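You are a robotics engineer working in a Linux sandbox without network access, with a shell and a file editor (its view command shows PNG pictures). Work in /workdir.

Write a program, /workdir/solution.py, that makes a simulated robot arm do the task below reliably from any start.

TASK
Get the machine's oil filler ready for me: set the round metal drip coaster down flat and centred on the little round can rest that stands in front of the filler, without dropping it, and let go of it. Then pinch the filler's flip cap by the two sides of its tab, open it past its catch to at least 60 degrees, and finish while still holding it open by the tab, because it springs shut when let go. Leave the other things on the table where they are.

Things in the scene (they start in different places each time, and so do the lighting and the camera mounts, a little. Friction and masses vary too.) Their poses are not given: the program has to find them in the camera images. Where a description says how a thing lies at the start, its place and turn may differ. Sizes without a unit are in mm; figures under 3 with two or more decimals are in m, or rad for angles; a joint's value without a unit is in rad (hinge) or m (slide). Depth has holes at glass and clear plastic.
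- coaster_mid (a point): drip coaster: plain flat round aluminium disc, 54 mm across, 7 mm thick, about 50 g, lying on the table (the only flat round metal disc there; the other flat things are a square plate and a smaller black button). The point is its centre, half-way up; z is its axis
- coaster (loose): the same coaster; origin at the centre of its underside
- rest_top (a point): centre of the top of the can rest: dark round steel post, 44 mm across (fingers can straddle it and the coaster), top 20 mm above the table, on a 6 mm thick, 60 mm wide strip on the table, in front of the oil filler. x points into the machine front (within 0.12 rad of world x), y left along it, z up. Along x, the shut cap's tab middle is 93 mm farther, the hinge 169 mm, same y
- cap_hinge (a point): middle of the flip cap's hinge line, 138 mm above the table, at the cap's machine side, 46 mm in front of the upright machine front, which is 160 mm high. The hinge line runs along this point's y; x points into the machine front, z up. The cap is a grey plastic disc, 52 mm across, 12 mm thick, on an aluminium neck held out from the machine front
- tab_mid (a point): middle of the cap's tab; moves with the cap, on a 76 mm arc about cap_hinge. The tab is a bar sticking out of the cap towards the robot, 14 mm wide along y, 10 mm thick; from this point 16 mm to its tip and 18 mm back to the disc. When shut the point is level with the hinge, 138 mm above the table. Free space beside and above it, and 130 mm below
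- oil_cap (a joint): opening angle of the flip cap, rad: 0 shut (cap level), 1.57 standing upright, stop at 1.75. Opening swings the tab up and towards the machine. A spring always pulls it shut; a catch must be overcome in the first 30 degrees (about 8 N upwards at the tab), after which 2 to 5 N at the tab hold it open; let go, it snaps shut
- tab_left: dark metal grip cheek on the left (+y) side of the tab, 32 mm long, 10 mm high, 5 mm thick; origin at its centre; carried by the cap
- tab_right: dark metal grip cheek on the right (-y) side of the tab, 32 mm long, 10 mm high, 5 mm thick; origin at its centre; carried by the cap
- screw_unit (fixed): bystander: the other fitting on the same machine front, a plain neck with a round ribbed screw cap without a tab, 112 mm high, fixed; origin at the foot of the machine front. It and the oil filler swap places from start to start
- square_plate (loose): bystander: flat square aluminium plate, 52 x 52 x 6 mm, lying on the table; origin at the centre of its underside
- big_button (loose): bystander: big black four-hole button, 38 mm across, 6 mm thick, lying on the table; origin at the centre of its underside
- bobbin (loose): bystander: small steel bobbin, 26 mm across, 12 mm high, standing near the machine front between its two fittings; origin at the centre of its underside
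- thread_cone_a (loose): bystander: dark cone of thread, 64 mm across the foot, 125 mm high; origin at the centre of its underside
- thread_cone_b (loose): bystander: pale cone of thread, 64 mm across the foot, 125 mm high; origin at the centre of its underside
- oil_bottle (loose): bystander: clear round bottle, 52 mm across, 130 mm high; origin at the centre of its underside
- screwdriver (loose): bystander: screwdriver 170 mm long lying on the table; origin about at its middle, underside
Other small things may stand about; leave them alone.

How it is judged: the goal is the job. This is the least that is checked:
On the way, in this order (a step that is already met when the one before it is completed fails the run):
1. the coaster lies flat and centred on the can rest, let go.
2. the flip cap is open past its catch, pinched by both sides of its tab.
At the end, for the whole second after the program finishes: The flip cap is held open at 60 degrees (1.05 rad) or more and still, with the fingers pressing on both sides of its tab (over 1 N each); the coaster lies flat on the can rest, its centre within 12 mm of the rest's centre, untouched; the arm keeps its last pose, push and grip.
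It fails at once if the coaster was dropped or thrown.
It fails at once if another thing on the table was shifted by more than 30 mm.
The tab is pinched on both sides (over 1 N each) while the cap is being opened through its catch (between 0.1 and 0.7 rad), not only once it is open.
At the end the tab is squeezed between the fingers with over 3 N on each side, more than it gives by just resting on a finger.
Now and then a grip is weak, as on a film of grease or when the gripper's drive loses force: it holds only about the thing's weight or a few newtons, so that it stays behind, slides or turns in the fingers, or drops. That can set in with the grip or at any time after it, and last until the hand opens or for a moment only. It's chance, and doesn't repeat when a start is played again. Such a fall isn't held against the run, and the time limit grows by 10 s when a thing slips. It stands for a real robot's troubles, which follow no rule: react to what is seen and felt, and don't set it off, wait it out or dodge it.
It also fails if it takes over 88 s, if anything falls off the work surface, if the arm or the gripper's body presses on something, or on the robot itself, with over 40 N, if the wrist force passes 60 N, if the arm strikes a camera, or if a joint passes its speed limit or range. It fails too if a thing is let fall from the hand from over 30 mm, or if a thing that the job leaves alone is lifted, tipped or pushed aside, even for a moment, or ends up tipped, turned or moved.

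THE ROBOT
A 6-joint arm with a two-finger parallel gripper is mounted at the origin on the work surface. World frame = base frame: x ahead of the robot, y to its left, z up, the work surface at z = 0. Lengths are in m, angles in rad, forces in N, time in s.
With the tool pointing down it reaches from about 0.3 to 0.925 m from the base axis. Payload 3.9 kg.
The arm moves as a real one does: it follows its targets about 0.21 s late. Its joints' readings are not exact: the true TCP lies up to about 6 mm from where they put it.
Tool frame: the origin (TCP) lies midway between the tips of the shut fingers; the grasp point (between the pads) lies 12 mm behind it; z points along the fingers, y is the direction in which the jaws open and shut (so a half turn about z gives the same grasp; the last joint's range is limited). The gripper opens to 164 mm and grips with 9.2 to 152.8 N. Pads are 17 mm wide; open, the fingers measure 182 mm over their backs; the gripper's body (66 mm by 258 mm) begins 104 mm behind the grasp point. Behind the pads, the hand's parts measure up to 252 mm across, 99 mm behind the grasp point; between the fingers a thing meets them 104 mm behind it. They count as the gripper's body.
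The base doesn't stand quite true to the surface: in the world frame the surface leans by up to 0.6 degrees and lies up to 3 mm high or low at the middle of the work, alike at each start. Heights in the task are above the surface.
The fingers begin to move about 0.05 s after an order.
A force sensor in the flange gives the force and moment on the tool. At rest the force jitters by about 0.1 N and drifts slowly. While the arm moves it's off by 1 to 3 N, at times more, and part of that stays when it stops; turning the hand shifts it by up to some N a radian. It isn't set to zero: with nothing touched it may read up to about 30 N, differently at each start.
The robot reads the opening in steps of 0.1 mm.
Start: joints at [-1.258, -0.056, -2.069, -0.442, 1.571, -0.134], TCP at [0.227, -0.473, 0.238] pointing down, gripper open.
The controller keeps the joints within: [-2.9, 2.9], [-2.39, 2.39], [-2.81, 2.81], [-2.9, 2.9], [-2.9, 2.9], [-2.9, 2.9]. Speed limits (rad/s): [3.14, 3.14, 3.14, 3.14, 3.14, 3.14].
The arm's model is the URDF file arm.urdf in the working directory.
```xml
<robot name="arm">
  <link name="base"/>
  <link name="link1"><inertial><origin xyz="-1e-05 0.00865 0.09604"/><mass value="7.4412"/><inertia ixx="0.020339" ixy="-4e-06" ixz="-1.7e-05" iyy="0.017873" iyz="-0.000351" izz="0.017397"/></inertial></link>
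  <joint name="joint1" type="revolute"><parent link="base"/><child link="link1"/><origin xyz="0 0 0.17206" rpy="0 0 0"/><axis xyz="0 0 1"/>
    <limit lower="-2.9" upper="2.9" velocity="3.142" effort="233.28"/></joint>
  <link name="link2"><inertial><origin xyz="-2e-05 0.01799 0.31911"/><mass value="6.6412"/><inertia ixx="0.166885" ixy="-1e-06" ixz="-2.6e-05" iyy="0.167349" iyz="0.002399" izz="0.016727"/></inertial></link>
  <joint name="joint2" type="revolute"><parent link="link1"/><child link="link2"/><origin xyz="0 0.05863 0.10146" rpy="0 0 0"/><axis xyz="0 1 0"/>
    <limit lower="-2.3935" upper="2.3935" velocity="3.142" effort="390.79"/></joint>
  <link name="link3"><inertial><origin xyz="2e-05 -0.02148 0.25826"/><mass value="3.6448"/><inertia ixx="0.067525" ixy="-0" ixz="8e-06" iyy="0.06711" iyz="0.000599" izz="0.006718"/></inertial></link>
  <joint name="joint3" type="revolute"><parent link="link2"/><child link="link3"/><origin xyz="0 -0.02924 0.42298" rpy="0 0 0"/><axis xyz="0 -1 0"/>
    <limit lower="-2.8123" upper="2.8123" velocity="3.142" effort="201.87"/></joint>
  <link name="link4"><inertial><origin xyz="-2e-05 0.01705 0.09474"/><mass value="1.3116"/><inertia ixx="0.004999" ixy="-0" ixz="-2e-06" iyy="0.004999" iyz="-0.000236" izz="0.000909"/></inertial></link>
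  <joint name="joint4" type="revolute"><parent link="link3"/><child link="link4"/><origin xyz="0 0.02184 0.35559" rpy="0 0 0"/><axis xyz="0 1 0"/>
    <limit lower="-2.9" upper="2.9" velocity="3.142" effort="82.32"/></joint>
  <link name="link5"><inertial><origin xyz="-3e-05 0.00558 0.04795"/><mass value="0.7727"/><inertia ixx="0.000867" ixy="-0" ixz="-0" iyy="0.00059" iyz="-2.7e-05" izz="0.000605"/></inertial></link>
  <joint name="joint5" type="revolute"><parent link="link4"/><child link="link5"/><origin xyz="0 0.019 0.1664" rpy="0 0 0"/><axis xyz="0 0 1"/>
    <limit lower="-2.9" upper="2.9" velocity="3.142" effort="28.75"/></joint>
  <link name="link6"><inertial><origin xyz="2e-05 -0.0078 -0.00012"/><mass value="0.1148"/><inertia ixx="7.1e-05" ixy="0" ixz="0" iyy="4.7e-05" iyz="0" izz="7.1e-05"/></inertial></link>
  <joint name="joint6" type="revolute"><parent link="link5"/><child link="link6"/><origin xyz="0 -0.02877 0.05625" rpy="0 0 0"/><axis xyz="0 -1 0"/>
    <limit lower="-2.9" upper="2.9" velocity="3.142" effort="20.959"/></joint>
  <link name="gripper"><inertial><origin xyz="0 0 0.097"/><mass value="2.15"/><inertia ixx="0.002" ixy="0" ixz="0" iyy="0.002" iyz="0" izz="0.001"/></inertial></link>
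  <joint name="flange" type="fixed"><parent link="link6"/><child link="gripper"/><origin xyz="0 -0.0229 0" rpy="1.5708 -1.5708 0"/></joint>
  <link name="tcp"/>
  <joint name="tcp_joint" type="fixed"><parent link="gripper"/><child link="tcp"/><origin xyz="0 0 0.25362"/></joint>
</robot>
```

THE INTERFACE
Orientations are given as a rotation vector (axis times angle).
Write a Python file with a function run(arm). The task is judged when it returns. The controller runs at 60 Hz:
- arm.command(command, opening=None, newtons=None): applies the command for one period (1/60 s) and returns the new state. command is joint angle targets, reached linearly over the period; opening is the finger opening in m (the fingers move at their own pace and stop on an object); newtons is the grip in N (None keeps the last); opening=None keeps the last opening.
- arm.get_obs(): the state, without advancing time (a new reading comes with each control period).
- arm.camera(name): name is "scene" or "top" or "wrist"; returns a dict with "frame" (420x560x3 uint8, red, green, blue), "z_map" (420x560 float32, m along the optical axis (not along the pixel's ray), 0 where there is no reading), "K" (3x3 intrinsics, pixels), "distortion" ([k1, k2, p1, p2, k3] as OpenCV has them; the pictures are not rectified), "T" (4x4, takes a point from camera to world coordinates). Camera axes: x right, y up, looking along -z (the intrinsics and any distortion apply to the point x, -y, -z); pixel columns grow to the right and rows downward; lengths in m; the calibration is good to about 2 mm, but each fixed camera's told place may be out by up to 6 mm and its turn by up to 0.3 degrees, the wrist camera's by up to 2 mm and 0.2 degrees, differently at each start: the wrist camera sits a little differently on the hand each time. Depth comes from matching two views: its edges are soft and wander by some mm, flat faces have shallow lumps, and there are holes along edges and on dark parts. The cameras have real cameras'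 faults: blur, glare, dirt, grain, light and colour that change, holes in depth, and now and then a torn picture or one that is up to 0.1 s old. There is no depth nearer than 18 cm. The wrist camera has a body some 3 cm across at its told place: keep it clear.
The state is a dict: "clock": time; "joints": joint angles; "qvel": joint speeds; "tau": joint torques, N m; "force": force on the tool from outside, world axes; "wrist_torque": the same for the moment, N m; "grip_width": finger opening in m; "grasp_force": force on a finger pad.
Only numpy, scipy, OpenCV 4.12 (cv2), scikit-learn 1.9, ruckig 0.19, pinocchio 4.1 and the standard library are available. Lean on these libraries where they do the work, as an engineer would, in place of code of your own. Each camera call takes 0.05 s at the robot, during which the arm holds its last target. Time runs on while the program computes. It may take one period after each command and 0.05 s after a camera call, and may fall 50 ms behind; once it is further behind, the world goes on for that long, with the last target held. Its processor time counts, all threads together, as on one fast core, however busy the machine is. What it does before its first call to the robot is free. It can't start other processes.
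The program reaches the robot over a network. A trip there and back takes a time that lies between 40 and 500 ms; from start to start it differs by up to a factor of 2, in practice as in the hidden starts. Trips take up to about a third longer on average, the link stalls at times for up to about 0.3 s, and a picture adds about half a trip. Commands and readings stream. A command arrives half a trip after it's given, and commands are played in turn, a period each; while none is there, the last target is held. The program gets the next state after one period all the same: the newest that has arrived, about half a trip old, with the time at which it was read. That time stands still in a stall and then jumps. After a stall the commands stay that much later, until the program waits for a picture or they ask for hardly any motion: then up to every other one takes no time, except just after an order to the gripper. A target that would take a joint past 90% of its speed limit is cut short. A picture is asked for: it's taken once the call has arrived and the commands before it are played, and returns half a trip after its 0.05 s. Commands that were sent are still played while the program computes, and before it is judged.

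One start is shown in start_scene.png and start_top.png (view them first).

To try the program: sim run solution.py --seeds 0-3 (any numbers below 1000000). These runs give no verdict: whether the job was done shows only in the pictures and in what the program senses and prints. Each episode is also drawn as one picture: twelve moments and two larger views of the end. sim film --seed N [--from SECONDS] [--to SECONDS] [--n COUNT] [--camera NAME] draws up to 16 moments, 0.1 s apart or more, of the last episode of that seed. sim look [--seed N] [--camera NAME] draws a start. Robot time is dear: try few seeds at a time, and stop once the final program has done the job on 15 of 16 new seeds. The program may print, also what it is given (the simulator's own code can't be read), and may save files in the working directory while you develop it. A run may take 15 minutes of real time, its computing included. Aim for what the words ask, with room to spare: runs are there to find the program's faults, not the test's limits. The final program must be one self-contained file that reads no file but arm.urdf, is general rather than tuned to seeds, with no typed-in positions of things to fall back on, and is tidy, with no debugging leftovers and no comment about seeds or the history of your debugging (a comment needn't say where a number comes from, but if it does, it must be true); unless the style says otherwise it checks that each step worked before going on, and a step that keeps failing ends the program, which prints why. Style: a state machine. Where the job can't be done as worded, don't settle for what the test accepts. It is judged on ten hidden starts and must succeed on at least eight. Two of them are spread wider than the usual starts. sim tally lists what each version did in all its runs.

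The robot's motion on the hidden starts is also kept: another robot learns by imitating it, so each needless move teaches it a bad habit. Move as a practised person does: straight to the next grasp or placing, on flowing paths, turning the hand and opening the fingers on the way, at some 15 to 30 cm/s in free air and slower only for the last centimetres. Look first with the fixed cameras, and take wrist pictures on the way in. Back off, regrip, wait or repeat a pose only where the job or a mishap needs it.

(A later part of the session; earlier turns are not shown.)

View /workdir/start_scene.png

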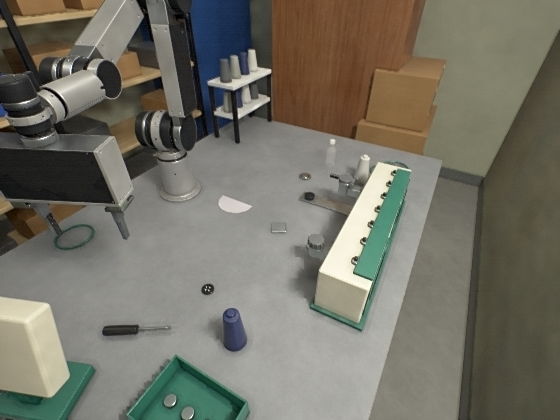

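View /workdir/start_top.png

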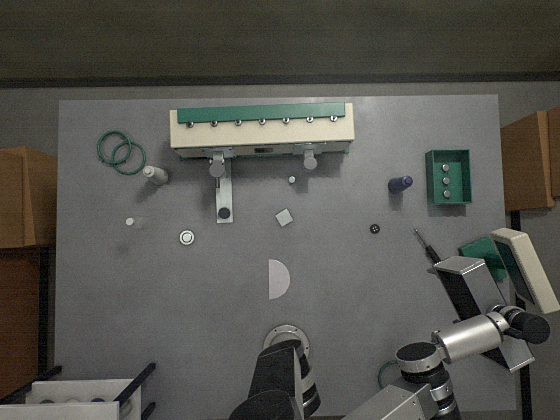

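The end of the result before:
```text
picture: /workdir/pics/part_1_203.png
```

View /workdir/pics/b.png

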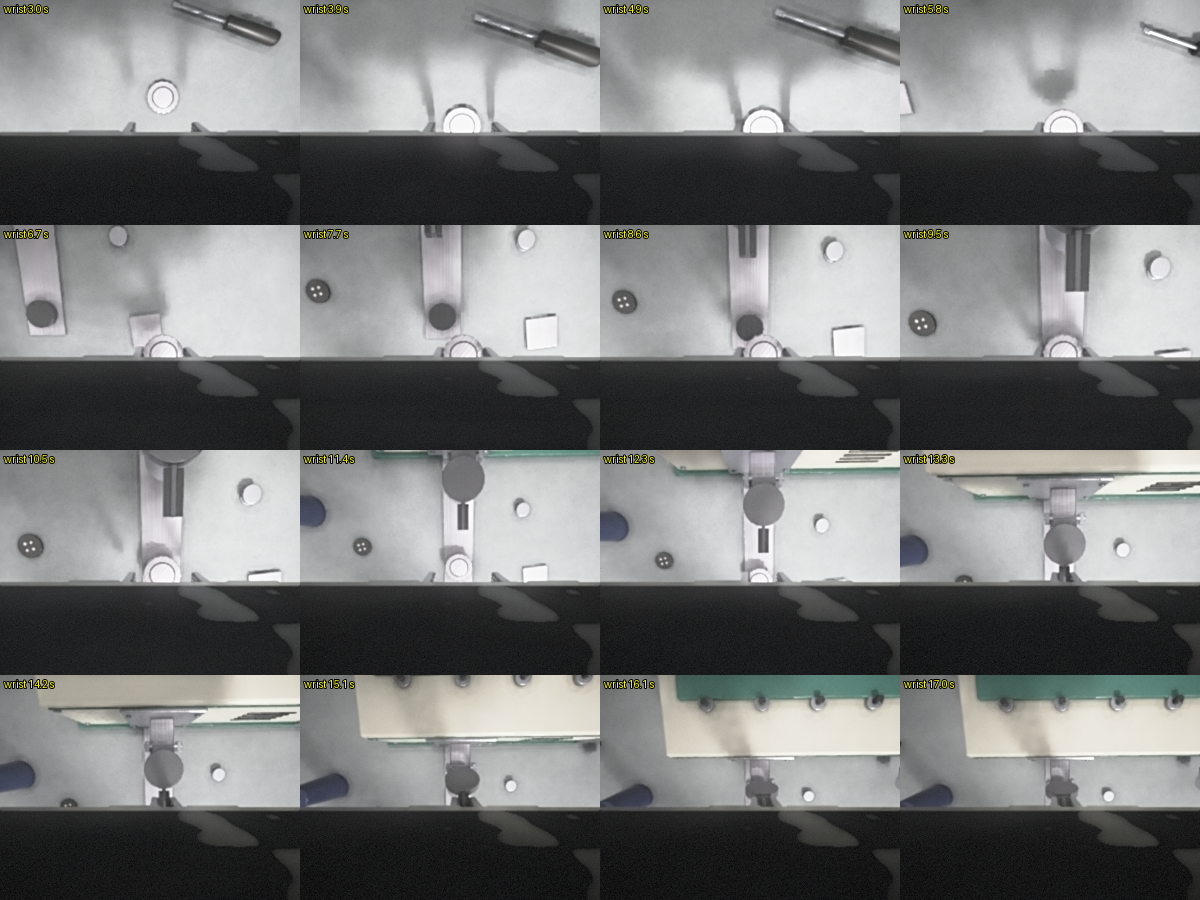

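```bash
cd /workdir && cat solution.py
```

```bash
cd /workdir && sim run dev/w.py --seeds 203-203 2>&1 | tail -30; python dev/sum.py 21; cat dev/sum.py dev/w.py
```

```text
"""Set the drip coaster on the can rest, then open the oil filler's flip cap and hold it.

The top camera gives the layout; a wrist picture before each grasp or placing gives the
last millimetres. A pose is (x, y, z, yaw, lean) of the TCP. The hand points down, and
leans about its jaw axis only where the elbow or a tight spot calls for it. The flip
cap's tab swivels between the pads as they carry it along its arc.
Units are m, rad, N and s. A "height" is measured from the table, a "z" in the world.
"""
from collections import Counter, namedtuple

import cv2
import numpy as np
import pinocchio as pin
import ruckig
from scipy import ndimage
from scipy.interpolate import BSpline

cv2.setNumThreads(1)

# The things.
COASTER_RADIUS, COASTER_THICKNESS = 0.027, 0.007
REST_RADIUS, REST_HEIGHT = 0.022, 0.020
REST_TO_TAB, REST_TO_FRONT = 0.093, 0.215
TAB_LENGTH, TAB_WIDTH, TAB_TO_CAP, TAB_TO_HINGE = 0.032, 0.014, 0.044, 0.076
CAP_RADIUS, CAP_THICKNESS, CAP_TOP = 0.026, 0.012, 0.144
MACHINE_HEIGHT, BOTTLE_HEIGHT = 0.160, 0.130

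# The robot.
DT = 1 / 60
PAD_CENTRE = 0.012                   # behind the TCP
BODY_HALF, BODY_ABOVE_TCP = (0.033, 0.129), 0.111
REACH = 0.28, 0.9                    # from the base axis
EASY_REACH = 0.37                    # paths bow outwards to keep about this far from the base
MAX_ELBOW = 2.73                     # planned poses fold the elbow no further than this
GRASP_LEANS = np.radians(np.arange(-16, 21, 4))  # positive: wrist forward of the fingers
PLACE_LEANS = np.radians(np.arange(-8, 13, 4))   # these keep the rest in sight and clear the tab
MAX_TWIST = np.radians(95)           # of the hand on the arm; keeps its camera off the forearm
TURN_ARM = 0.18                      # path length that a turn of one radian counts for
SPEED, CREEP_SPEED, ARC_SPEED = 0.28, 0.04, 0.06
ACCELERATION, JERK = 0.7, 5.0
CLEARANCE = 0.025

# The job.
COASTER_OPENING, COASTER_GRIP = 0.076, 15.0
TIP_GAP = 0.0012                     # fingertips above the coaster's underside
FULL_GRIP_WIDTH = 0.052, 0.057       # any narrower, and the pads have only the coaster's edge
CARRY_HEIGHT = 0.06
CONVINCING = 0.7                     # a candidate's score that leaves little doubt
CENTRED, FLAT = 0.005, np.radians(4)
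TAB_OPENING, TAB_GRIP = 0.036, 20.0
PINCH_RADIUS = TAB_TO_HINGE + 0.003
OPEN_ANGLE, OPEN_ENOUGH, NEARLY_SHUT = np.radians([78, 69, 17])
GIVE = 1e-4                          # m/s per N by which the hand yields to the tab
MAX_TRIES = 5

Candidate = namedtuple("Candidate", "score xy height")  # something that may be the coaster
Face = namedtuple("Face", "xy z height slope")  # of a flat top face, at its centre


class StepFailed(Exception):
    """A step did not work; `resume` is the state that tries to put it right."""

    def __init__(self, why, resume):
        super().__init__(why)
        self.resume = resume


def axes(yaw):
    """The forward and left unit vectors of a heading, as rows."""
    return np.array([[np.cos(yaw), np.sin(yaw)], [-np.sin(yaw), np.cos(yaw)]])


def square_grid(half, cell):
    """Offsets (x, y) of the cells of a square grid about its centre; rows run along x."""
    n = round(half / cell)
    return np.dstack(np.mgrid[-n:n + 1, -n:n + 1] * cell)


def fit_plane(xy, z):
    """Coefficients (a, b, c) of z = a x + b y + c, ignoring outliers."""
    terms = np.c_[xy, np.ones(len(z))]
    error = z - np.median(z)
    for _ in range(5):
        keep = abs(error) <= 3 * np.median(abs(error))
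        plane = np.linalg.lstsq(terms[keep], z[keep], rcond=None)[0]
        error = z - terms @ plane
    return plane


# ---------------------------------------------------------------------------- seeing

class View:
    """One picture as world points, with their heights above the table seen in it."""

    _rays = {}

    def __init__(self, shot):
        self.K, self.T = shot["K"], shot["T"]
        self.distortion = np.asarray(shot["distortion"], float)
        self.grey = cv2.cvtColor(shot["frame"], cv2.COLOR_RGB2GRAY).astype(np.float32)
        depth = np.where(shot["z_map"] > 0, shot["z_map"], np.nan).astype(np.float32)
        self.xyz = cv2.transform(self._pixel_rays(depth.shape) * depth[..., None], self.T[:3])
        self.xy = self.xyz[..., :2]
        p = self.xyz[::4, ::4].reshape(-1, 3)
        p = p[(abs(p[:, 2]) < 0.03) & (p[:, 0] > 0.1) & (np.hypot(p[:, 0], p[:, 1]) < 0.8)]
        self.table = fit_plane(p[:, :2], p[:, 2]) if len(p) > 100 else np.zeros(3)
        self.height = (self.xyz[..., 2] - self.table_z(self.xy)).astype(np.float32)

    def _pixel_rays(self, shape):
        key = self.K.tobytes()
        if key not in self._rays:
            pixels = np.dstack(np.indices(shape, np.float32)[::-1]).reshape(-1, 1, 2)
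            n = cv2.undistortPoints(pixels, self.K, self.distortion).reshape(*shape, 2)
            self._rays[key] = np.dstack([n[..., 0], -n[..., 1], np.full(shape, -1, np.float32)])
        return self._rays[key]

    def table_z(self, xy):
        return xy @ self.table[:2] + self.table[2]

    def plan(self, image, grid, height, interpolation=cv2.INTER_LINEAR):
        """`image` resampled on a regular xy grid that lies in a plane at the given height(s)."""
        first = [0, 1, 0], [0, 0, 1]
        z = self.table_z(grid[first]) + np.broadcast_to(height, grid.shape[:2])[first]
        origin, down, across = np.c_[grid[first], z, np.ones(3)]
        to_world = np.c_[across - origin, down - origin, origin]
        to_camera = np.diag([1, -1, -1]) @ np.linalg.solve(self.T, to_world)[:3]
        maps = cv2.initUndistortRectifyMap(self.K, self.distortion, np.linalg.inv(to_camera),
                                           np.eye(3), grid.shape[1::-1], cv2.CV_32FC1)
        return cv2.remap(image, *maps, interpolation, borderMode=cv2.BORDER_REPLICATE)


def find_filler(view):
    """The rest's xy and the machine's yaw from a picture of the whole table, or None."""
    tall = (view.height > MACHINE_HEIGHT - 0.01) & (view.height < 0.2) & (view.xy[..., 0] > 0.35)
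    labels, count = ndimage.label(ndimage.binary_opening(tall, np.ones((3, 3))))
    if not count:
        return None
    top = view.xy[labels == 1 + np.bincount(labels.ravel())[1:].argmax()]
    yaw = (np.radians(cv2.minAreaRect(top)[2]) + np.pi / 4) % (np.pi / 2) - np.pi / 4
    (front, right), (_, left) = np.percentile(top @ axes(yaw).T, [1, 99], axis=0)
    x, y = np.moveaxis(view.xy @ axes(yaw).T, -1, 0)
    alongside = (y > right + 0.01) & (y < left - 0.01)
    face = alongside & (abs(x - front) < 0.015) & (abs(view.height - MACHINE_HEIGHT / 2) < 0.05)
    cap_x = front - REST_TO_FRONT + REST_TO_TAB + TAB_TO_CAP
    cap = alongside & (abs(x - cap_x) < 0.03) & (abs(view.height - CAP_TOP) < 0.014)
    if face.sum() < 100 or cap.sum() < 40:
        return None
    rest = np.array([front - REST_TO_FRONT, np.median(y[cap])]) @ axes(yaw)
    post = view.xy[abs(view.height - REST_HEIGHT - 0.002) < 0.008]
    for _ in range(3):
        near = post[np.linalg.norm(post - rest, axis=1) < REST_RADIUS + 0.012]
        if len(near) < 25:
            return None
        rest = near.mean(axis=0)
    dx, dy = cv2.fitLine(view.xy[face], cv2.DIST_HUBER, 0.003, 1e-4, 1e-4).ravel()[:2]
    return rest.astype(float), float(np.arctan(-dx / dy))


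def find_coasters(view, rest):
    """Flat things that may be the coaster, as Candidates, the most convincing first."""
    cell = 0.002
    grid = np.dstack(np.mgrid[0.15:0.78:cell, -0.62:0.62:cell])
    offsets = square_grid(0.056, cell)
    radius = np.linalg.norm(offsets, axis=-1)
    bearing = np.arctan2(offsets[..., 1], offsets[..., 0])
    rim, surround = (COASTER_RADIUS - 0.003, COASTER_RADIUS + 0.003), (0.036, 0.056)

    def ring_mean(image, inner, outer, weight=1):
        ring = (radius >= inner) & (radius <= outer)
        return cv2.filter2D(image.astype(np.float32), -1, (ring * weight / ring.sum()).astype(np.float32))

    def edges(image, noise):
        """Each cell's edge: its direction, and its distinctness from 0 to 1."""
        smooth = cv2.GaussianBlur(image, (0, 0), 1)
        size, direction = cv2.cartToPolar(cv2.Sobel(smooth, -1, 0, 1), cv2.Sobel(smooth, -1, 1, 0))
        return direction, size ** 2 / (size ** 2 + max(2 * np.median(size[::4, ::4]), noise) ** 2)

    def roundness(direction, strength, *ring):
        return sum(ring_mean(strength * f(2 * direction), *ring, f(2 * bearing)) for f in (np.cos, np.sin))

    def squareness(direction, strength, *ring):
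        return np.hypot(*(ring_mean(strength * f(4 * direction), *ring) for f in (np.cos, np.sin)))

    grey = view.plan(view.grey, grid, COASTER_THICKNESS)
    height = cv2.medianBlur(np.clip(np.nan_to_num(view.height), -0.01, 0.05), 3)
    height = view.plan(height, grid, COASTER_THICKNESS)
    low = (height < 0.035) & np.isfinite(view.plan(view.height, grid, COASTER_THICKNESS, cv2.INTER_NEAREST))
    bare = low & (height < 0.005)
    in_sight = ring_mean(low, 0.012, 0.023)
    top = ring_mean(height * low, 0.012, 0.023) / (in_sight + 1e-3)
    step = top - ring_mean(height * bare, *surround) / (ring_mean(bare, *surround) + 1e-3)
    grey_edges = edges(grey, 4)
    score = np.maximum(roundness(*grey_edges, *rim), roundness(*edges(height, 0.003), *rim))
    score += 0.4 * roundness(*grey_edges, 0.008, 0.022)
    peaks = (score == ndimage.maximum_filter(score, 21)) & (score > 0.35)
    distance = np.linalg.norm(grid, axis=-1)
    peaks &= (distance > REACH[0]) & (distance < REACH[1]) & (in_sight > 0.5) & (step > 0.002)
    peaks &= (np.linalg.norm(grid - rest, axis=-1) > 0.035) | (top > REST_HEIGHT + 0.004)
    darkness = 1 - ring_mean(grey, 0, 0.016) / (ring_mean(grey, *surround) + 1)
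    smallness = ring_mean(height * low, 0, 0.012) - top
    score -= 40 * abs(step - COASTER_THICKNESS) + 40 * np.maximum(smallness - 0.001, 0)
    score -= np.maximum(darkness - 0.15, 0) + 0.5 * squareness(*grey_edges, 0.022, 0.036)
    found = map(Candidate, score[peaks], grid[peaks], np.maximum(top[peaks], COASTER_THICKNESS))
    return sorted(found, key=lambda candidate: -candidate.score)


def find_obstacles(view):
    """Rows (x, y, height) for whatever stands on the table, leaving the robot out."""
    robot = ndimage.binary_dilation(view.height > 0.215, iterations=5)
    height = cv2.medianBlur(np.where(robot, 0, np.nan_to_num(view.height)).astype(np.float32), 5)
    solid = (height > 0.012) & np.isfinite(view.height)
    points = np.c_[view.xy[solid], height[solid]][::3]
    # Clear things leave a hole in the depth that covers both their foot and their middle.
    hole = ndimage.binary_opening(np.isnan(view.height) & ~robot, np.ones((4, 4))).astype(np.float32)
    grid = np.dstack(np.mgrid[0.1:0.85:0.006, -0.7:0.7:0.006])
    clear = (view.plan(hole, grid, 0.02) > 0.5) & (view.plan(hole, grid, 0.06) > 0.5)
    clear = grid[ndimage.binary_opening(clear, np.ones((3, 3)))]
    points = np.r_[points, np.c_[clear, np.full(len(clear), BOTTLE_HEIGHT)]]
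    distance = np.linalg.norm(points[:, :2], axis=1)
    return points[(distance > 0.18) & (distance < REACH[1])]


def find_neighbours(view, centre):
    """Rows (x, y, height) for the things, however flat, close around the coaster."""
    height = cv2.medianBlur(np.nan_to_num(view.height), 5)
    distance = np.linalg.norm(view.xy - centre, axis=-1)
    near = (abs(height - 0.016) < 0.012) & (abs(height - view.height) < 0.002)
    near &= (distance > COASTER_RADIUS + 0.005) & (distance < 0.09)
    return np.c_[view.xy[near], height[near]][::10]


def disc_outline(radius):
    return lambda p: np.linalg.norm(p, axis=-1) - radius


def cap_outline(yaw):
    """Signed distance to the outline of the shut cap and its tab, about the cap's centre."""
    def distance(p):
        from_tab = abs(p @ axes(yaw).T + [TAB_TO_CAP, 0]) - [TAB_LENGTH / 2, TAB_WIDTH / 2]
        return np.minimum(disc_outline(CAP_RADIUS)(p), from_tab.max(axis=-1))
    return distance


def fit_face(view, outline, size, guess, height, reach=0.02, least_seen=0.5, misfit=0.2):
    """Match a flat top face of known outline to a wrist picture's depth; a Face, or None.

    The outline is slid over the cells that are level with the face, and the face's plane
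    is then refitted inside it. `size` bounds the outline and `reach` the error of the guess;
    `least_seen` and `misfit` are the shares of the face that must agree and may disagree.
    """
    cell, band, drop = 0.0005, 0.004, COASTER_THICKNESS / 2
    offsets = square_grid(size + band, cell)
    grid = guess + square_grid(size + band + reach, cell)
    plane, headroom = np.array([0, 0, height]), 4 * drop
    for _ in range(3):
        slope = plane[:2]
        foreshortening = np.eye(2) + np.outer(slope, slope) / (1 + np.sqrt(1 + slope @ slope))
        edge = outline(offsets @ foreshortening)
        inside, around, core = edge < 0, (edge >= 0) & (edge < band), edge < -band
        expected = grid @ slope + plane[2]
        seen = view.plan(view.height, grid, expected, cv2.INTER_NEAREST)
        level, lower = (seen > expected - drop) & (seen < expected + headroom), seen < expected - drop
        template = (inside & ~core).astype(np.float32) - around
        score = cv2.matchTemplate(level.astype(np.float32), template, cv2.TM_CCORR)
        row, column = np.unravel_index(cv2.GaussianBlur(score, (0, 0), 2).argmax(), score.shape)
        window = np.s_[row:row + len(edge), column:column + len(edge)]
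        centre, level, lower = grid[window][0, 0] - offsets[0, 0], level[window], lower[window]
        if (core & level).sum() < 0.5 * least_seen * core.sum():
            return None
        plane = fit_plane(grid[window][core & level][::7], seen[window][core & level][::7])
        headroom = drop
    covered = level[inside].sum()
    astray = lower[inside].sum() + level[around].sum()
    if covered < least_seen * inside.sum() or astray > misfit * covered:
        return None
    height = plane @ [*centre, 1]
    return Face(centre, view.table_z(centre) + height, height, plane[:2])


def fit_disc(view, radius, guess, height, **options):
    return fit_face(view, disc_outline(radius), radius, guess, height, **options)


def identify_coaster(view, guess, height):
    """The coaster's top if that is what lies at the guess; too strict for the square plate."""
    return fit_disc(view, COASTER_RADIUS, guess, height, reach=0.025, least_seen=0.4, misfit=0.11)


def camera_side_error(view, pose, opening):
    """How far to the left of their true places the wrist camera puts the two fingers."""
    p = view.xyz[abs(view.xyz[..., 2] - pose[2] - 0.015) < 0.015]
    x, y = ((p[:, :2] - pose[:2]) @ axes(pose[3]).T).T
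    fingers = [y[(abs(x) < 0.015) & (abs(y - side * opening / 2) < 0.012)] for side in (1, -1)]
    if min(map(len, fingers)) < 40:
        return 0.0
    return (np.percentile(fingers[0], 25) + np.percentile(fingers[1], 75)) / 2


def cap_angle(view, hinge, yaw):
    """The cap's opening angle from the points of its top face, or None if it is not seen."""
< truncated lines 301-545 >
...IUS + 0.012
        return self.obstacles[far | (self.obstacles[:, 2] > 0.04)]

    def roomy_pose(self, xy, z, obstacles, preferred_yaw):
        """The grasp that leaves the hand room with the least turning and leaning, or None."""
        yaws = self.yaw + np.radians(np.arange(-150, 151, 7.5))
        yaws = yaws[abs(yaws - np.arctan2(xy[1], xy[0])) < MAX_TWIST]
        yaws, leans = (values.ravel() for values in np.meshgrid(yaws, GRASP_LEANS))
        # A leaning pad dips at one corner: raise it, and take the coaster nearer to that corner.
        tip_z = z - COASTER_THICKNESS + TIP_GAP + self.depth_trim + 0.007 * abs(leans)
        back = np.clip(0.02 * leans, -0.004, 0.004)
        poses = np.c_[xy[0] - back * np.cos(yaws), xy[1] - back * np.sin(yaws), tip_z, yaws, leans]
        room = clearance(poses, obstacles[np.linalg.norm(obstacles[:, :2] - xy, axis=1) < 0.18])
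        merit = np.minimum(room, CLEARANCE) + 2 * np.minimum(room, CLEARANCE / 2)
        merit -= 0.006 * abs(yaws - preferred_yaw) + 0.13 * abs(leans)
        order = [index for index in np.argsort(-merit) if room[index] > -0.003]
        return next(filter(self.robot.reaches_easily, poses[order]), None)

    def plan_grasp(self, view, coaster):
        """Choose how to take the coaster as seen in a wrist view; a leaning one by its level rims."""
        yaw = self.robot.pose[3]
        if np.linalg.norm(coaster.slope) > 2 * FLAT:
            yaw = (np.arctan2(*coaster.slope[::-1]) + np.pi / 2) % np.pi - np.pi / 2
        self.obstacles = self.obstacles_around(coaster.xy)
        nearby = np.r_[self.obstacles, find_neighbours(view, coaster.xy)]
        self.grasp_pose = self.roomy_pose(coaster.xy, coaster.z, nearby, yaw)
        if self.grasp_pose is None:
            raise StepFailed("there is no room for the hand at the coaster", None)

    def coaster_lost(self):
        state = self.robot.state
        held = state["grasp_force"] > 0.05 and state["grip_width"] > 0.004
        if held:
            self.last_place = self.robot.actual_pose()
        return not held

    def check_coaster(self, otherwise):
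        if self.coaster_lost():
            raise StepFailed("the coaster has slipped out of the fingers", otherwise)

    def is_placed(self, coaster):
        return np.linalg.norm(coaster.xy - self.rest) < CENTRED and np.linalg.norm(coaster.slope) < FLAT

    def survey(self):
        view = self.robot.picture("top")
        filler = find_filler(view)
        if filler is None:
            raise StepFailed("the oil filler and its rest are not to be seen", self.survey)
        self.rest, self.yaw = filler
        self.obstacles = find_obstacles(view)
        self.candidates = find_coasters(view, self.rest)[:4]
        if not self.candidates:
            raise StepFailed("the coaster is not to be seen", self.survey)
        return self.approach_coaster

    def approach_coaster(self):
        """To a place just above the best candidate, to measure it and plan the grasp."""
        robot = self.robot
        score, xy, height = self.candidates.pop(0)
        obstacles = self.obstacles_around(xy)
        grasp = self.roomy_pose(xy, height, obstacles, self.yaw)
        if grasp is None:
            raise StepFailed("there is no room for the hand at the coaster", self.next_look())
        self.last_place = grasp
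        robot.opening = COASTER_OPENING
        # From a little behind the coaster, the camera sees the table all round it.
        lookouts = [grasp + np.r_[-back * axes(grasp[3])[0], 0.073, 0, 0] for back in (0.03, 0.015, 0)]
        lookout = max(filter(robot.reaches_easily, lookouts), default=lookouts[-1],
                      key=lambda pose: min(clearance(pose, obstacles)[0], CLEARANCE / 2))
        robot.follow(route(robot.pose, lookout, obstacles))
        view, coaster = self.look(lambda v: identify_coaster(v, xy, height))
        if coaster is None:
            raise StepFailed("what lies here does not look like the coaster",
                             self.search if score > CONVINCING else self.next_look())
        # The two cameras disagree by some mm; move what the top one saw to suit the hand's.
        self.rest = self.rest + coaster.xy - xy
        self.obstacles[:, :2] += coaster.xy - xy
        self.plan_grasp(view, coaster)
        return self.straddle_coaster

    def next_look(self):
        return self.approach_coaster if self.candidates else self.clear_the_view

    def straddle_coaster(self):
        robot = self.robot
        self.tare()
        self.last_place = self.grasp_pose
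        path = route(robot.pose, self.grasp_pose, self.obstacles, drop=0.02)
        robot.follow(path, creep=0.01, stop_if=lambda: self.load()[2] > 12)
        if robot.pose[2] > self.grasp_pose[2] + 0.001:
            raise StepFailed("the fingers met something on the way down", self.search)
        return self.grip_coaster

    def grip_coaster(self):
        robot = self.robot
        robot.close(COASTER_GRIP)
        if robot.state["grip_width"] < FULL_GRIP_WIDTH[0]:
            self.depth_trim = max(self.depth_trim - 0.0012, -0.002)
            raise StepFailed("the pads did not get a full hold of the coaster", self.search)
        if robot.state["grip_width"] > FULL_GRIP_WIDTH[1]:
            if self.load()[2] > 5:
                self.depth_trim += 0.001
            raise StepFailed("the fingers stuck before they reached the coaster", self.search)
        if not robot.firm():
            robot.release(COASTER_OPENING)
            raise StepFailed("the grip is weak", self.grip_coaster)
        self.candidates = []
        return self.carry_coaster

    def carry_coaster(self):
        """To a place just short of the rest, from where both it and the coaster can be seen."""
        robot, (ahead, left) = self.robot, axes(self.yaw)
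        side = np.clip((robot.pose[:2] - self.rest) @ left, -0.03, 0.03)
        place = np.r_[self.rest - 0.05 * ahead + side * left, CARRY_HEIGHT, self.yaw]
        # Keeping the grasp's lean keeps the coaster level; what must change, the rest evens out.
        leans = sorted(PLACE_LEANS, key=lambda lean: abs(lean - self.grasp_pose[4]))
        lookouts = [np.r_[place, lean] for lean in leans]
        lookout = next(filter(robot.reaches_easily, lookouts), lookouts[0])
        was_firm = robot.firm()
        arrived = robot.follow(route(robot.pose, lookout, self.obstacles),
                               stop_if=lambda: self.coaster_lost() or (was_firm and not robot.firm()))
        if not arrived:
            robot.wait(lambda: self.coaster_lost() or robot.within(0.012))
        self.check_coaster(self.search)
        return self.lower_coaster if arrived else self.carry_coaster

    def touches_rest(self, newtons):
        self.check_coaster(self.back_off)
        return self.load()[2] > newtons

    def lower_coaster(self):
        """Bring the coaster, as it is seen to sit in the hand, down onto the rest."""
        robot = self.robot
        view, rest = self.look(lambda v: fit_disc(v, REST_RADIUS, self.rest, REST_HEIGHT, reach=0.035))
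        self.check_coaster(self.search)
        if rest is None:
            raise StepFailed("the rest is not to be seen", self.lower_coaster)
        self.rest = rest.xy
        self.tare()
        tcp = robot.actual_pose()[:3]
        top = tcp + [0, 0, COASTER_THICKNESS - TIP_GAP]
        held = fit_disc(view, COASTER_RADIUS, top[:2], top[2] - view.table_z(top[:2]),
                        reach=0.008, least_seen=0.25)
        if held is not None:
            top = np.r_[held.xy, held.z]
        goal = np.r_[tcp + np.r_[rest.xy, rest.z + COASTER_THICKNESS] - top, robot.pose[3:]]
        path = curve(robot.pose, lifted(goal, 0.03), lifted(goal, 0.012), goal)
        robot.follow(path, creep=0.008, stop_if=lambda: self.touches_rest(10))
        robot.wait(lambda: self.touches_rest(10) or robot.within(0.003))
        return self.set_down

    def set_down(self):
        """Let go once the rest is felt to carry the coaster, inching down until it does."""
        robot = self.robot
        for _ in range(8):
            robot.wait(lambda: self.touches_rest(2) or robot.actual_pose()[2] < robot.pose[2] + 4e-4)
            if self.touches_rest(2) or not robot.firm():
                robot.release(COASTER_OPENING)
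                return self.inspect
            robot.follow(curve(robot.pose, lifted(robot.pose, -0.001)))
        raise StepFailed("the rest is not felt under the coaster", self.carry_coaster)

    def back_off(self):
        """Lift the empty fingers at once, before they come down on the fallen coaster."""
        robot = self.robot
        robot.opening = COASTER_OPENING
        for pose in np.linspace(robot.pose, lifted(robot.pose, 0.024), 7)[1:]:
            robot.send(pose)
        return self.search

    def search(self):
        """Find the coaster again after a mishap, from above the place where it was lost."""
        robot, lost = self.robot, self.last_place
        robot.opening = COASTER_OPENING
        if robot.state["grasp_force"] > 0.05:
            robot.release(COASTER_OPENING)
        lookout = np.r_[lost[:2] - 0.04 * axes(lost[3])[0], 0.17, lost[3:]]
        robot.follow(route(robot.pose, lookout, self.obstacles))

        def measure(view):
            guesses = [(c.xy, c.height) for c in find_coasters(view, self.rest)[:4]]
            guesses += [(lost[:2], COASTER_THICKNESS), (self.rest, REST_HEIGHT + COASTER_THICKNESS)]
            return next(filter(None, (identify_coaster(view, *guess) for guess in guesses)), None)

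        view, coaster = self.look(measure)
        if coaster is None:
            raise StepFailed("the coaster is not near the hand", self.next_look())
        if self.is_placed(coaster):
            return self.inspect
        self.plan_grasp(view, coaster)
        return self.straddle_coaster

    def clear_the_view(self):
        """Take the arm out of the top camera's way."""
        self.robot.follow(route(self.robot.pose, self.home, self.obstacles))
        self.robot.wait(lambda: self.robot.within(0.02))
        return self.survey

    def inspect(self):
        """Rise to the tab's level; one picture from there checks the coaster and finds the cap."""
        robot, (ahead, left) = self.robot, axes(self.yaw)
        lookout = np.r_[self.rest + 0.012 * ahead, 0.135, self.yaw, 0]
        robot.opening = COASTER_OPENING
        robot.follow(curve(robot.pose, raised(robot.pose, 0.1), lookout))
        view, coaster = self.look(
            lambda v: fit_disc(v, COASTER_RADIUS, self.rest, REST_HEIGHT + COASTER_THICKNESS))
        if coaster is None:
            raise StepFailed("the coaster is not seen on the rest", self.search)
        if not self.is_placed(coaster):
            self.plan_grasp(view, coaster)
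            raise StepFailed("the coaster is not flat and centred", self.straddle_coaster)
        cap = fit_face(view, cap_outline(self.yaw), TAB_TO_CAP + TAB_LENGTH / 2,
                       self.rest + (REST_TO_TAB + TAB_TO_CAP) * ahead, CAP_TOP, reach=0.012)
        if cap is None:
            raise StepFailed("the cap is not to be seen", self.inspect)
        offset = np.linalg.norm(coaster.xy - self.rest)
        print(f"The coaster lies on the rest, {offset * 1000:.1f} mm off centre.")
        error = camera_side_error(view, robot.actual_pose(), robot.state["grip_width"])
        self.hinge = np.r_[cap.xy + (TAB_TO_HINGE - TAB_TO_CAP) * ahead - error * left,
                           cap.z - CAP_THICKNESS / 2]
        self.tare()
        return self.pinch_tab

    # -- the cap

    def arc_pose(self, angle):
        """The pose that puts the pads on the tab when the cap is open by `angle`."""
        xy = self.hinge[:2] - PINCH_RADIUS * np.cos(angle) * axes(self.yaw)[0]
        return np.r_[xy, self.hinge[2] + PINCH_RADIUS * np.sin(angle) - PAD_CENTRE, self.yaw, 0]

    def arc_angle(self):
        """How far along the arc the hand has been sent."""
        from_hinge = self.robot.pose[:3] + [0, 0, PAD_CENTRE] - self.hinge
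        return np.arctan2(from_hinge[2], -from_hinge[:2] @ axes(self.yaw)[0])

    def give_way(self):
        """An offset from the arc that slowly yields to the tab's push across the arc."""
        (ahead, left), angle = axes(self.yaw), self.arc_angle()
        across = np.array([[*left, 0], [*(-np.cos(angle) * ahead), np.sin(angle)]])
        self.yielded = np.clip(self.yielded + GIVE * DT * across @ self.load(), -0.005, 0.005)
        return np.r_[self.yielded @ across, 0, 0]

    def swing(self, start, end, stop_if):
        path = np.array([self.arc_pose(angle) for angle in np.linspace(start, end, 80)])
        return self.robot.follow(path, ARC_SPEED, shift=self.give_way, stop_if=stop_if)

    def has_tab(self):
        return abs(self.robot.state["grip_width"] - TAB_WIDTH) < 0.005

    def pinch_fault(self):
        """What is wrong with the hold on the tab, or None."""
        if not self.has_tab():
            return "the tab is not between the fingers"
        if not self.robot.firm():
            return "the grip is weak"
        if np.linalg.norm(self.load()) > 42:
            return "the cap resists too hard"
        return None

    def pinch_tab(self):
        robot, goal = self.robot, self.arc_pose(0)
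        robot.opening = TAB_OPENING
        robot.follow(curve(robot.pose, raised(goal, robot.pose[2]), goal), creep=0.008)
        robot.close(TAB_GRIP)
        if not self.has_tab():
            raise StepFailed("the fingers missed the tab", self.inspect)
        self.yielded = np.zeros(2)
        for _ in range(round(2 / DT)):
            if abs(self.load()[:2] @ axes(self.yaw)[1]) < TAB_GRIP / 2:
                break
            robot.send(goal + self.give_way())
        if self.pinch_fault():
            raise StepFailed(self.pinch_fault(), self.let_go)
        return self.open_cap

    def open_cap(self):
        if not self.swing(0, OPEN_ANGLE, self.pinch_fault):
            raise StepFailed(self.pinch_fault() or "the hold faltered", self.let_go)
        return self.confirm

    def confirm(self):
        _, angle = self.look(lambda v: cap_angle(v, self.hinge, self.yaw))
        if self.pinch_fault():
            raise StepFailed(self.pinch_fault(), self.let_go)
        if angle is None:
            raise StepFailed("the cap is not to be seen", self.confirm)
        if angle < OPEN_ENOUGH:
            raise StepFailed("the tab has slid in the fingers", self.let_go)
        print(f"Done: holding the cap open at {np.degrees(angle):.0f} degrees.")
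        return None

    def let_go(self):
        """Ease the cap back if it is still in the fingers, and open them for a fresh pinch."""
        robot = self.robot
        if self.has_tab() and self.arc_angle() > NEARLY_SHUT:
            self.swing(self.arc_angle(), NEARLY_SHUT, lambda: not self.has_tab())
        robot.release(TAB_OPENING)
        return self.pinch_tab


def run(arm):
    Job(arm).run()
```

```text
seed 203: ran (17.66 s, 0.26 s of it while the program computed)
  peaks (forces smoothed over 0.04 s; joint_speed as a share of its limit): {'wrist_N': 31.67, 'joint_speed': 0.29}
  printed:
    The coaster lies on the rest, 3.6 mm off centre.
    Done: holding the cap open at 78 degrees.
    saved data/run021_7414.pkl
seed 203 drawn, picture: /workdir/pics/film_50_203.png
1 run
21 T15.5 w53.4 graspFz 31.6 placeFz 30.4 | side first 5.1 max 10.5 |F| 17.1 end [-5.4  1.9  1.6] g min 20.0 w 13.9..13.9 pics 6
import sys; sys.path.insert(0,'dev')
from tr import *
for k in sys.argv[1:]:
    rows,shots=load(k)
    t=np.array([r[3]['clock'] for r in rows]); F=np.array([r[3]['force'] for r in rows]); w=np.array([r[3]['grip_width'] for r in rows]); g=np.array([r[3]['grasp_force'] for r in rows])
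    ws=[s for s in shots if s[0]=='wrist']
    hold=np.where((abs(w-.0535)<.002)&(g>5))[0]; tab=np.where((abs(w-.014)<.003)&(g>5))[0]
    a=hold[0]; b=hold[-1]; Fa=F[ws[0][1]+1]; Fb=F[[s[1] for s in ws if s[1]<b][-1]+1]
    Ft=F[[s[1] for s in ws if s[1]<tab[0]][-1]+1]; R=FK(rows[-1][0])[:3,:3]; L=(F[tab[0]:]-Ft)@R
    print(k,'T%.1f'%t[-1],'w%.1f'%(w[a+5]*1e3),'graspFz %.1f'%(F[a-15:a,2]-Fa[2]).max(),'placeFz %.1f'%(F[b-10:b,2]-Fb[2]).max(),'| side first %.1f max %.1f'%(L[3,1],abs(L[:,1]).max()),'|F| %.1f'%np.linalg.norm(L,axis=1).max(),'end',L[-1],'g min %.1f'%g[tab[3]:].min(),'w %.1f..%.1f'%(w[tab[3]:].min()*1e3,w[tab[3]:].max()*1e3),'pics',len(shots))
import sys; sys.path.insert(0,'/workdir/dev'); sys.path.insert(0,'/workdir')
from log import Log
import solution
def run(arm):
    a=Log(arm)
    try: solution.run(a); a.camera('top')
    finally: a.save()
```

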